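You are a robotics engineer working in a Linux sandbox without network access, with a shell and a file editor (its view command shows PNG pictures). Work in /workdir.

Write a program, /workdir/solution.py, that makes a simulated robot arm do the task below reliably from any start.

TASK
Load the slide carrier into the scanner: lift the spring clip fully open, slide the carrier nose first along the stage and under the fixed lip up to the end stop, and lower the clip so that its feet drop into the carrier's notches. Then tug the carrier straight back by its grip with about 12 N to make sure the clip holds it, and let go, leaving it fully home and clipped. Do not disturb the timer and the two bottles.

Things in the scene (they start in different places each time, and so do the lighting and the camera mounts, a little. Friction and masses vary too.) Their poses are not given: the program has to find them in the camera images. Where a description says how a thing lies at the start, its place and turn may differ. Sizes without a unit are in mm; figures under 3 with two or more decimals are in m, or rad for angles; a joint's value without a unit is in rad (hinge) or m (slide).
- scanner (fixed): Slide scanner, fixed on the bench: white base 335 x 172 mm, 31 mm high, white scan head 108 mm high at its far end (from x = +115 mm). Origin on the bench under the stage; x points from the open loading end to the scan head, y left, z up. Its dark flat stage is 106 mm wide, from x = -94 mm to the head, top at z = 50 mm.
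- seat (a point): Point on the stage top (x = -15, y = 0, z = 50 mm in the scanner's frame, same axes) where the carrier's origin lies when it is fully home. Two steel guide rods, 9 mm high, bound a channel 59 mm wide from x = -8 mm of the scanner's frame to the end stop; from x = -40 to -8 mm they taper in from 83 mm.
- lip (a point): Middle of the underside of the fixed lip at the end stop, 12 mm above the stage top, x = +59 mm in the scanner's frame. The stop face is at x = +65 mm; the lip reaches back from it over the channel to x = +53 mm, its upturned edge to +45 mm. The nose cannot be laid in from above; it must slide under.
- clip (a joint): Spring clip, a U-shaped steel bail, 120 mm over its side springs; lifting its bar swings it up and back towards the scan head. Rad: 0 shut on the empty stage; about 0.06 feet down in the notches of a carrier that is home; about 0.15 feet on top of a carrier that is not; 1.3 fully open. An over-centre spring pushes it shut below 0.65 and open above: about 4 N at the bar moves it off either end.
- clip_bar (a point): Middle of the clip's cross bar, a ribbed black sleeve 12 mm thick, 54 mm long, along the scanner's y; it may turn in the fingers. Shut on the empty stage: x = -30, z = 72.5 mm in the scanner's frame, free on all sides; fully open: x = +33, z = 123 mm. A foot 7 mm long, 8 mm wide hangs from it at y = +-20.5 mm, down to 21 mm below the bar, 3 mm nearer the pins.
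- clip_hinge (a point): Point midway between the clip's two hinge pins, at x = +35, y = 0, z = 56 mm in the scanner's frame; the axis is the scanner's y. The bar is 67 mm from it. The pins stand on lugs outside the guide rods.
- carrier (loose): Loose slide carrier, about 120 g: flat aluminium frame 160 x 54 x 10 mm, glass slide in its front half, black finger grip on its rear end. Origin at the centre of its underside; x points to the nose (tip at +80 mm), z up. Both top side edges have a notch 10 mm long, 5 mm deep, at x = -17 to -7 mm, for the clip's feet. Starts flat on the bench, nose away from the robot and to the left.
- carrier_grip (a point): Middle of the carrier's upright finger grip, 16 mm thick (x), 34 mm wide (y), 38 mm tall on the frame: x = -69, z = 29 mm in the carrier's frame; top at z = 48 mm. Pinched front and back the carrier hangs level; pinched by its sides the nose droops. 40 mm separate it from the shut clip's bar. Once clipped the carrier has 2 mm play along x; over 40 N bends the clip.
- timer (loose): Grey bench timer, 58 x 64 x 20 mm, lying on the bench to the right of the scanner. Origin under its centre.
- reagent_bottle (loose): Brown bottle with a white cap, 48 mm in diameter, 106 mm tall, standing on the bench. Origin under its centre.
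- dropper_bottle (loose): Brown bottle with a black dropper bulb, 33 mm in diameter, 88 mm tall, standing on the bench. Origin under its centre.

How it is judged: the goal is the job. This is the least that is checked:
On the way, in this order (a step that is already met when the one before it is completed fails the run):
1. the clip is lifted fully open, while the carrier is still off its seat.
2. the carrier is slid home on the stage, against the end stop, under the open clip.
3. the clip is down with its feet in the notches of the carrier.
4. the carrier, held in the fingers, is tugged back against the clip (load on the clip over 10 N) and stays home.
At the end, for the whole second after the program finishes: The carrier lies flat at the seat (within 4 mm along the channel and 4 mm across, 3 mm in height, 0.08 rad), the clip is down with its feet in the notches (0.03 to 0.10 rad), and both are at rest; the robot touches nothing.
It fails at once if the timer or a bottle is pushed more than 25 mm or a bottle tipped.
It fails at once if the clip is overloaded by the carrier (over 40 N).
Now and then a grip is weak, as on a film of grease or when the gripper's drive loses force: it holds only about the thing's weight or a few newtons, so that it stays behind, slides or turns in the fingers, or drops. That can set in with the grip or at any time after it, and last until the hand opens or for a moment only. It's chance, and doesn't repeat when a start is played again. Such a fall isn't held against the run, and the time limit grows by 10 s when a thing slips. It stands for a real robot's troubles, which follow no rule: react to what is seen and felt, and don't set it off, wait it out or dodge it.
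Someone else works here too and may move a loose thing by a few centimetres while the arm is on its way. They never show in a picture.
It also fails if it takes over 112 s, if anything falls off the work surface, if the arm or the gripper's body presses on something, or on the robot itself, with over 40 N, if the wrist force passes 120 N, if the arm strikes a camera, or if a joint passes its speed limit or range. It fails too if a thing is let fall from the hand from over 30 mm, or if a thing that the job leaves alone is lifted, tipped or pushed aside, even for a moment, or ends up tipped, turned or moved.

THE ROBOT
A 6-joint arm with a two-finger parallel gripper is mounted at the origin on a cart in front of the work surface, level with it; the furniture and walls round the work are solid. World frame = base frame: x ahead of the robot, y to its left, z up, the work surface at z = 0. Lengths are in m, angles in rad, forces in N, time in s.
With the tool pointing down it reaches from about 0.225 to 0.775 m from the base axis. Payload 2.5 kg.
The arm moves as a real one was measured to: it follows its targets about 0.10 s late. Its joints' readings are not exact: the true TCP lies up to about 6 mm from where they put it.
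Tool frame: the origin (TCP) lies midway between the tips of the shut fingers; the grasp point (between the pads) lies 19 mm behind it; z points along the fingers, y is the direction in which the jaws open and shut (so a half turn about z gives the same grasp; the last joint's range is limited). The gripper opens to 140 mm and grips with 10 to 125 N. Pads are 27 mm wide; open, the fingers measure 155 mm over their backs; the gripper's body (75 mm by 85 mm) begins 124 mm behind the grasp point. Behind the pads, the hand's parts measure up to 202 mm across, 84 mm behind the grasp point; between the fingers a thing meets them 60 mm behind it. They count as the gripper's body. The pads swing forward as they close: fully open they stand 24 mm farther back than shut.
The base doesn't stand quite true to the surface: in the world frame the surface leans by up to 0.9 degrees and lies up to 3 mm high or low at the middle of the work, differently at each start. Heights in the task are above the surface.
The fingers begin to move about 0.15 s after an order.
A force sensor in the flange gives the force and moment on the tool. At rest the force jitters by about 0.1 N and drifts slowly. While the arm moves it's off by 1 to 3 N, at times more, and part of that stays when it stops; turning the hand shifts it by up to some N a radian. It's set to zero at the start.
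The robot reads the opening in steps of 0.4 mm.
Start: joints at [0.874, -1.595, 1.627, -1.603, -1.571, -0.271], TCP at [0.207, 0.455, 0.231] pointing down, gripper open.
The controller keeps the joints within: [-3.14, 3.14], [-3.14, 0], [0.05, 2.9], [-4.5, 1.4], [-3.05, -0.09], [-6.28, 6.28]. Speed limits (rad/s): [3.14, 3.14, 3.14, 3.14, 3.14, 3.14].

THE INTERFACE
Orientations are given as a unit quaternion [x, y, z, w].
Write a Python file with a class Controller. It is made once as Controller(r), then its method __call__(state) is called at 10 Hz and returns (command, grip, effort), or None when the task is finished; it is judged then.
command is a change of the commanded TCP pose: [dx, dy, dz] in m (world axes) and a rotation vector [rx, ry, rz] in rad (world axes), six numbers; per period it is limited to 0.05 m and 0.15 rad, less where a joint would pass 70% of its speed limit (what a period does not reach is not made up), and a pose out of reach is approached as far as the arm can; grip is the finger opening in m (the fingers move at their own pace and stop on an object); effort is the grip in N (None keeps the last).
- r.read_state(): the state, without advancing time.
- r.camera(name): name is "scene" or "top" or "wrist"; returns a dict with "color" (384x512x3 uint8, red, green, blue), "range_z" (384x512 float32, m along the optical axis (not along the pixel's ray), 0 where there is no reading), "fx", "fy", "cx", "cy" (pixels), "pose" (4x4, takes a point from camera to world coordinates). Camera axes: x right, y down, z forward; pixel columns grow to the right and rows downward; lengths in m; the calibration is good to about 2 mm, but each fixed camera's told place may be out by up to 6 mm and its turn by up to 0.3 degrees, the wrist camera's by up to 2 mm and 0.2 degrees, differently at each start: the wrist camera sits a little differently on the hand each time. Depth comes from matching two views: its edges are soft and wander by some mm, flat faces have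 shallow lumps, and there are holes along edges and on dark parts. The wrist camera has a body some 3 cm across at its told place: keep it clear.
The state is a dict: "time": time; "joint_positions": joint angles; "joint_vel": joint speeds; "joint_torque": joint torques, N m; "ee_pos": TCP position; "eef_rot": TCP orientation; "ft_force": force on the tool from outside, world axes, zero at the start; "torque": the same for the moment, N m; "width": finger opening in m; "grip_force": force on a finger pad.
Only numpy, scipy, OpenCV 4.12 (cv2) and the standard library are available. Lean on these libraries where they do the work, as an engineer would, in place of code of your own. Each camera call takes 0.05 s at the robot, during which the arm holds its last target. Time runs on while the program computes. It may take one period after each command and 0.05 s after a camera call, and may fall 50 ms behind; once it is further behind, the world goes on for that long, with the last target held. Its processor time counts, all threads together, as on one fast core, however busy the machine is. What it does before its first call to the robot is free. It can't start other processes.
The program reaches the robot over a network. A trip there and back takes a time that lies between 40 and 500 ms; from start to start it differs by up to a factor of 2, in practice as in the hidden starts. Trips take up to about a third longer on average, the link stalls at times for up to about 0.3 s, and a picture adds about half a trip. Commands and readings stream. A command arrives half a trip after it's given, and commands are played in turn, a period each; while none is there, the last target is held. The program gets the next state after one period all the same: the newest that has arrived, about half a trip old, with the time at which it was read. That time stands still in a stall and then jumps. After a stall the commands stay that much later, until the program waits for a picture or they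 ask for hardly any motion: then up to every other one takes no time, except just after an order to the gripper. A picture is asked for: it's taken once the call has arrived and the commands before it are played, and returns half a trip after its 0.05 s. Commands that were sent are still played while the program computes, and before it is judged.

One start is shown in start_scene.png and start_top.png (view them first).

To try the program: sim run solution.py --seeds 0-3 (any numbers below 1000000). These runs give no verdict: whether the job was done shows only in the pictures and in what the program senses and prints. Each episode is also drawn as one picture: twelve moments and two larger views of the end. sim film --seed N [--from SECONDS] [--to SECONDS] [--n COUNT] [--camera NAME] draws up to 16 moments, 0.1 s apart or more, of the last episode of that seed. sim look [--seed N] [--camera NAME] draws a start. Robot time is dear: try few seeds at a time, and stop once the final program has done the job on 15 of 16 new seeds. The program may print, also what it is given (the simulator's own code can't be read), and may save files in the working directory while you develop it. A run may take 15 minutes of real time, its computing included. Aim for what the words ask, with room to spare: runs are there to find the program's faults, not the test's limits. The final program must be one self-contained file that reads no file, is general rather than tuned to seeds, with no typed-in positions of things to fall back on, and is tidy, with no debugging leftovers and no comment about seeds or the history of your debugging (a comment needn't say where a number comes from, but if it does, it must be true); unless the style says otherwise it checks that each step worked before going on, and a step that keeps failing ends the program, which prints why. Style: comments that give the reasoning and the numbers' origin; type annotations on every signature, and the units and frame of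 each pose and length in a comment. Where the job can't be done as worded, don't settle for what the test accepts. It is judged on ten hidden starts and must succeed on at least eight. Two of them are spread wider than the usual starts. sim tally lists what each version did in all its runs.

View /workdir/start_scene.png

View /workdir/start_top.png

```bash
cd /workdir; ls -la; sim --help; sim run --help; sim film --help; sim look --help; nproc; python3 -c "import numpy,scipy,cv2,sys;print(sys.version,numpy.__version__,scipy.__version__)"; python3 -c "import matplotlib"
```

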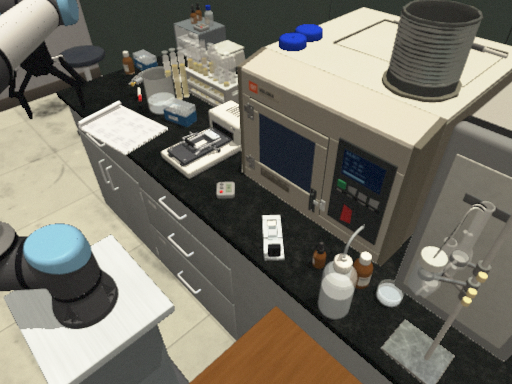

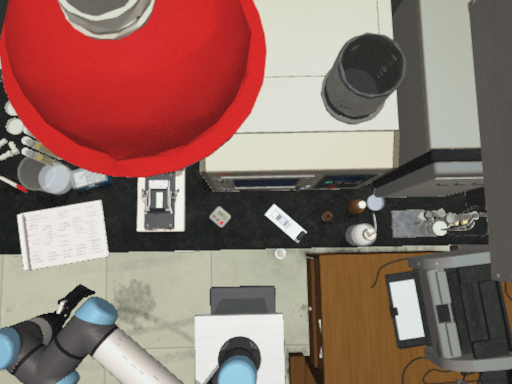

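```text
total 652
drwxr-xr-x  3 agent agent   4096 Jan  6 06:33 .
drwxr-xr-x 23 root  root    4096 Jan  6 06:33 ..
drwxr-xr-x  2 agent agent   4096 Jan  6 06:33 pics
-rw-r--r--  1 agent agent 342265 Jan  1  1970 start_scene.png
-rw-r--r--  1 agent agent 307701 Jan  1  1970 start_top.png
usage: sim [-h] {run,look,film,tally} ...

positional arguments:
  {run,look,film,tally}

options:
  -h, --help            show this help message and exit
usage: sim run [-h] [--seeds SEEDS] [--film] program

positional arguments:
  program

options:
  -h, --help     show this help message and exit
  --seeds SEEDS
  --film
usage: sim film [-h] [--seed SEED] [--from START] [--to STOP] [--n N]
                [--camera CAMERA]

options:
  -h, --help       show this help message and exit
  --seed SEED
  --from START
  --to STOP
  --n N
  --camera CAMERA
usage: sim look [-h] [--seed SEED] [--camera CAMERA]

options:
  -h, --help       show this help message and exit
  --seed SEED
  --camera CAMERA
4
3.13.15 (main, Aug  5 2026, 12:25:43) [GCC 15.3.0] 2.3.5 1.16.1
Traceback (most recent call last):
  File "<string>", line 1, in <module>
    import matplotlib
ModuleNotFoundError: No module named 'matplotlib'
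```

```bash
cd /workdir; mkdir -p dev data; cat > dev/grab.py <<'E'
import numpy as np, pickle, os, time
class Controller:
    def __init__(s,r):
        s.r=r
        d={n:r.camera(n) for n in ("scene","top","wrist")}
        d['state']=r.read_state()
        k=len(os.listdir('data'))
        pickle.dump(d,open(f'data/start{k}.pkl','wb'))
        print(d['state'])
        for n in ("scene","top","wrist"):
            print(n,{k:v for k,v in d[n].items() if k not in('color','range_z')})
    def __call__(s,st):
        return None
E
sim run dev/grab.py --seeds 0-5; ls pics data; sim tally
```

```text
seed 0: ran (2.22 s)
  peaks (forces smoothed over 0.04 s; joint_speed as a share of its limit): {'wrist_N': 0.02, 'joint_speed': 0.0}
  printed:
    {'time': 0.8417, 'joint_positions': array([ 0.873696, -1.5945  ,  1.6272  , -1.603512, -1.570788, -0.271296]), 'joint_vel': array([ 0.00148218, -0.00037669,  0.0001736 , -0.00079408, -0.00163232,
           -0.00115369]), 'joint_torque': array([-4.24925728e-02, -2.28053097e+01, -2.37632774e+01, -2.65872275e+00,
           -8.73051184e-03,  2.18077564e-02]), 'ee_pos': array([0.20652369, 0.45536963, 0.23120006]), 'eef_rot': array([ 8.40551432e-01,  5.41731750e-01,  6.24866781e-06, -6.30082284e-06]), 'ft_force': array([ 0.05322369, -0.05031055, -0.13713493]), 'torque': array([-0.00350349,  0.00324045, -0.01046684]), 'grip_force': 0.0, 'width': 0.13986}
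    scene {'fx': 385.69362555153083, 'fy': 385.69362555153083, 'cx': 253.20359067554884, 'cy': 185.826497684426, 'pose': array([[ 0.71001577, -0.47481087,  0.520031  , -0.05945394],
           [-0.70345469, -0.44460255,  0.55450885, -0.6915722 ],
           [-0.03207972, -0.75952828, -0.64968276,  0.81079657],
           [ 0.        ,  0.        ,  0.        ,  1.        ]])}
    top {'fx': 379.4893291203464, 'fy': 379.4893291203464, 'cx': 253.11837183964673, 'cy': 204.11601061378713, 'pose': array([[ 0.00265532, -0.99356406,  0.11324045,  0.40816766],
           [-0.99997574, -0.00190889,  0.00669942, -0.04175156],
           [-0.00644013, -0.1132555 , -0.99354503,  1.3817691 ],
           [ 0.        ,  0.        ,  0.        ,  1.        ]])}
    wrist {'fx': 358.4428065821057, 'fy': 358.4428065821057, 'cx': 253.6586274461583, 'cy': 194.3335004106916, 'pose': array([[ 0.91123458, -0.40037026, -0.09672229,  0.25105184],
           [-0.41188421, -0.88672389, -0.20993364,  0.52131057],
           [-0.00171478,  0.23113717, -0.97291966,  0.45531124],
           [ 0.        ,  0.        ,  0.        ,  1.        ]])}
seed 1: ran (2.33 s)
  peaks (forces smoothed over 0.04 s; joint_speed as a share of its limit): {'wrist_N': 0.03, 'joint_speed': 0.0}
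  printed:
    {'time': 0.9333, 'joint_positions': array([ 0.873708, -1.594488,  1.627188, -1.6035  , -1.5708  , -0.27132 ]), 'joint_vel': array([ 0.00267415,  0.00119616,  0.00041918, -0.0008128 , -0.00050145,
            0.00058452]), 'joint_torque': array([-3.80940818e-01, -2.21455939e+01, -2.37739755e+01, -2.64694205e+00,
            1.56772124e-02,  1.18915225e-03]), 'ee_pos': array([0.20652202, 0.4553702 , 0.23119898]), 'eef_rot': array([8.40541681e-01, 5.41746880e-01, 2.29877188e-06, 1.20907640e-06]), 'ft_force': array([-0.102428  ,  0.24502374,  0.0419719 ]), 'torque': array([-0.00361829, -0.00905569,  0.00764509]), 'grip_force': 0.0, 'width': 0.13986}
    scene {'fx': 385.69362555153083, 'fy': 385.69362555153083, 'cx': 253.20359067554884, 'cy': 185.826497684426, 'pose': array([[ 0.715993  , -0.46400601,  0.52158647, -0.03331043],
           [-0.69801199, -0.46347328,  0.54586791, -0.66572341],
           [-0.0115446 , -0.75491121, -0.65572539,  0.82361348],
           [ 0.        ,  0.        ,  0.        ,  1.        ]])}
    top {'fx': 379.4893291203464, 'fy': 379.4893291203464, 'cx': 253.11837183964673, 'cy': 204.11601061378713, 'pose': array([[-0.01917653, -0.99687555,  0.07662502,  0.42466542],
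           [-0.99979822,  0.01866127, -0.00743491, -0.0397767 ],
           [ 0.00598176, -0.07675214, -0.99703226,  1.37595523],
           [ 0.        ,  0.        ,  0.        ,  1.        ]])}
    wrist {'fx': 358.4428065821057, 'fy': 358.4428065821057, 'cx': 253.6586274461583, 'cy': 194.3335004106916, 'pose': array([[ 0.91123465, -0.40037007, -0.09672238,  0.25105217],
           [-0.41188405, -0.88672397, -0.20993362,  0.52131038],
           [-0.00171492,  0.2311372 , -0.97291965,  0.45530955],
           [ 0.        ,  0.        ,  0.        ,  1.        ]])}
seed 2: ran (2.25 s)
  peaks (forces smoothed over 0.04 s; joint_speed as a share of its limit): {'wrist_N': 0.04, 'joint_speed': 0.0}
  printed:
    {'time': 0.875, 'joint_positions': array([ 0.87372 , -1.5945  ,  1.6272  , -1.6035  , -1.570812, -0.271296]), 'joint_vel': array([ 0.0006436 , -0.0007048 , -0.00013549,  0.003068  ,  0.00157542,
            0.0004263 ]), 'joint_torque': array([ 1.11454312e-01, -2.29819532e+01, -2.37108863e+01, -2.61442137e+00,
            1.13502323e-02,  5.35259078e-02]), 'ee_pos': array([0.20651644, 0.45536612, 0.23119886]), 'eef_rot': array([8.40544932e-01, 5.41741837e-01, 4.07886078e-06, 6.93890072e-06]), 'ft_force': array([ 0.23356735,  0.03881813, -0.07375932]), 'torque': array([0.00319156, 0.00234325, 0.01072799]), 'grip_force': 0.0, 'width': 0.13986}
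    scene {'fx': 385.69362555153083, 'fy': 385.69362555153083, 'cx': 253.20359067554884, 'cy': 185.826497684426, 'pose': array([[ 0.72045995, -0.45193353,  0.52601668, -0.06648962],
           [-0.69348946, -0.46606967,  0.54941008, -0.69358764],
           [-0.00313641, -0.76061498, -0.64919567,  0.81301005],
           [ 0.        ,  0.        ,  0.        ,  1.        ]])}
    top {'fx': 379.4893291203464, 'fy': 379.4893291203464, 'cx': 253.11837183964673, 'cy': 204.11601061378713, 'pose': array([[-0.02926971, -0.99319336,  0.11273968,  0.39015456],
           [-0.99943492,  0.03094374,  0.01312717, -0.06303042],
           [-0.0165264 , -0.11229174, -0.99353784,  1.40226129],
           [ 0.        ,  0.        ,  0.        ,  1.        ]])}
    wrist {'fx': 358.4428065821057, 'fy': 358.4428065821057, 'cx': 253.6586274461583, 'cy': 194.3335004106916, 'pose': array([[ 0.9112346 , -0.40037017, -0.09672241,  0.25105164],
           [-0.41188416, -0.88672391, -0.20993367,  0.52131339],
           [-0.00171489,  0.23113725, -0.97291964,  0.4553065 ],
           [ 0.        ,  0.        ,  0.        ,  1.        ]])}
seed 3: ran (2.14 s)
  peaks (forces smoothed over 0.04 s; joint_speed as a share of its limit): {'wrist_N': 0.03, 'joint_speed': 0.0}
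  printed:
    {'time': 0.7667, 'joint_positions': array([ 0.873696, -1.5945  ,  1.627212, -1.603488, -1.5708  , -0.271308]), 'joint_vel': array([ 0.00243646,  0.00077159, -0.000949  ,  0.00011184,  0.00048641,
           -0.00195551]), 'joint_torque': array([ 3.79671915e-01, -2.30617895e+01, -2.36973103e+01, -2.62928354e+00,
            2.76406860e-02,  2.10744075e-03]), 'ee_pos': array([0.20651881, 0.45535737, 0.23119176]), 'eef_rot': array([ 8.40548182e-01,  5.41736794e-01, -9.16102361e-06,  4.76900441e-06]), 'ft_force': array([ 0.09673628, -0.10450634, -0.03128373]), 'torque': array([ 0.0036492 ,  0.00203376, -0.00264671]), 'grip_force': 0.0, 'width': 0.13986}
    scene {'fx': 385.69362555153083, 'fy': 385.69362555153083, 'cx': 253.20359067554884, 'cy': 185.826497684426, 'pose': array([[ 0.74306991, -0.41183894,  0.52748061, -0.06696648],
           [-0.66857572, -0.49126624,  0.55826874, -0.67694086],
           [ 0.02921661, -0.76749343, -0.64039068,  0.81203303],
           [ 0.        ,  0.        ,  0.        ,  1.        ]])}
    top {'fx': 379.4893291203464, 'fy': 379.4893291203464, 'cx': 253.11837183964673, 'cy': 204.11601061378713, 'pose': array([[-0.01237811, -0.99370229,  0.11136665,  0.38832013],
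           [-0.99988907,  0.01322337,  0.00685445, -0.05488568],
           [-0.00828392, -0.11126945, -0.99375575,  1.39367545],
           [ 0.        ,  0.        ,  0.        ,  1.        ]])}
    wrist {'fx': 358.4428065821057, 'fy': 358.4428065821057, 'cx': 253.6586274461583, 'cy': 194.3335004106916, 'pose': array([[ 0.91123461, -0.40037017, -0.0967223 ,  0.25105165],
           [-0.41188413, -0.88672394, -0.20993361,  0.52131147],
           [-0.00171482,  0.23113715, -0.97291967,  0.45531033],
           [ 0.        ,  0.        ,  0.        ,  1.        ]])}
seed 4: ran (2.1 s)
  peaks (forces smoothed over 0.04 s; joint_speed as a share of its limit): {'wrist_N': 0.02, 'joint_speed': 0.0}
  printed:
    {'time': 0.7333, 'joint_positions': array([ 0.87372 , -1.5945  ,  1.6272  , -1.603488, -1.5708  , -0.271296]), 'joint_vel': array([-5.59936180e-05,  3.28076359e-04, -3.68791114e-04, -1.46377407e-03,
           -2.29337731e-03,  1.23079449e-04]), 'joint_torque': array([-2.08693592e-01, -2.21586299e+01, -2.37735582e+01, -2.72648300e+00,
            1.88601982e-02, -2.49688974e-02]), 'ee_pos': array([0.20651063, 0.45536561, 0.23119766]), 'eef_rot': array([ 8.40544932e-01,  5.41741837e-01, -3.43107206e-06,  2.98910216e-06]), 'ft_force': array([-0.12718043, -0.00051829,  0.28508173]), 'torque': array([-0.00878334, -0.00202394,  0.0027726 ]), 'grip_force': 0.0, 'width': 0.13986}
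    scene {'fx': 385.69362555153083, 'fy': 385.69362555153083, 'cx': 253.20359067554884, 'cy': 185.826497684426, 'pose': array([[ 0.71535408, -0.47412818,  0.51329426, -0.04085205],
           [-0.6987603 , -0.48369591,  0.52704109, -0.66036427],
           [-0.0016067 , -0.73569065, -0.6773158 ,  0.84743488],
           [ 0.        ,  0.        ,  0.        ,  1.        ]])}
    top {'fx': 379.4893291203464, 'fy': 379.4893291203464, 'cx': 253.11837183964673, 'cy': 204.11601061378713, 'pose': array([[-0.03274003, -0.99375241,  0.10669691,  0.42187097],
           [-0.99943188,  0.03169731, -0.01145443, -0.03906679],
           [ 0.00800086, -0.10701131, -0.99422561,  1.37518578],
           [ 0.        ,  0.        ,  0.        ,  1.        ]])}
    wrist {'fx': 358.4428065821057, 'fy': 358.4428065821057, 'cx': 253.6586274461583, 'cy': 194.3335004106916, 'pose': array([[ 0.91123459, -0.40037024, -0.0967222 ,  0.25105261],
           [-0.41188418, -0.88672394, -0.20993351,  0.52130923],
           [-0.00171476,  0.23113702, -0.9729197 ,  0.45530962],
           [ 0.        ,  0.        ,  0.        ,  1.        ]])}
seed 5: ran (2.5 s)
  peaks (forces smoothed over 0.04 s; joint_speed as a share of its limit): {'wrist_N': 0.03, 'joint_speed': 0.0}
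  printed:
    {'time': 1.1083, 'joint_positions': array([ 0.873708, -1.5945  ,  1.6272  , -1.6035  , -1.5708  , -0.271308]), 'joint_vel': array([ 4.84703624e-04, -3.78398149e-04, -1.24066623e-03, -2.71316630e-05,
           -5.51173468e-04, -1.44601488e-04]), 'joint_torque': array([-6.27396019e-02, -2.29714686e+01, -2.36927469e+01, -2.62292427e+00,
           -3.35955723e-02, -1.72358077e-02]), 'ee_pos': array([0.20651874, 0.4553663 , 0.23119886]), 'eef_rot': array([8.40544932e-01, 5.41741837e-01, 2.29877913e-06, 1.20906260e-06]), 'ft_force': array([-0.04926536, -0.21170181, -0.11171364]), 'torque': array([0.01284144, 0.00603706, 0.00950948]), 'grip_force': 0.0, 'width': 0.13986}
    scene {'fx': 385.69362555153083, 'fy': 385.69362555153083, 'cx': 253.20359067554884, 'cy': 185.826497684426, 'pose': array([[ 0.70219175, -0.45966939,  0.54371941, -0.05254009],
           [-0.71170437, -0.4316155 ,  0.55424268, -0.667563  ],
           [-0.02009067, -0.77615212, -0.63022556,  0.80594777],
           [ 0.        ,  0.        ,  0.        ,  1.        ]])}
    top {'fx': 379.4893291203464, 'fy': 379.4893291203464, 'cx': 253.11837183964673, 'cy': 204.11601061378713, 'pose': array([[-0.01979337, -0.9924572 ,  0.12098319,  0.38458634],
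           [-0.99974143,  0.0210015 ,  0.00871891, -0.06056852],
           [-0.01119397, -0.12077933, -0.99261626,  1.40021819],
           [ 0.        ,  0.        ,  0.        ,  1.        ]])}
    wrist {'fx': 358.4428065821057, 'fy': 358.4428065821057, 'cx': 253.6586274461583, 'cy': 194.3335004106916, 'pose': array([[ 0.91123465, -0.40037011, -0.09672223,  0.25105132],
           [-0.41188405, -0.88672398, -0.20993359,  0.52131364],
           [-0.00171479,  0.23113711, -0.97291968,  0.45530773],
           [ 0.        ,  0.        ,  0.        ,  1.        ]])}
6 run
data:
start0.pkl
start1.pkl
start2.pkl
start3.pkl
start4.pkl
start5.pkl

pics:
version 1, dev/grab.py: 6 runs, on seeds 0-5; peak wrist force 0 N, highest fall 0 mm, largest shift of a thing to be left alone 0 mm
The program as it stands hasn't run.
```

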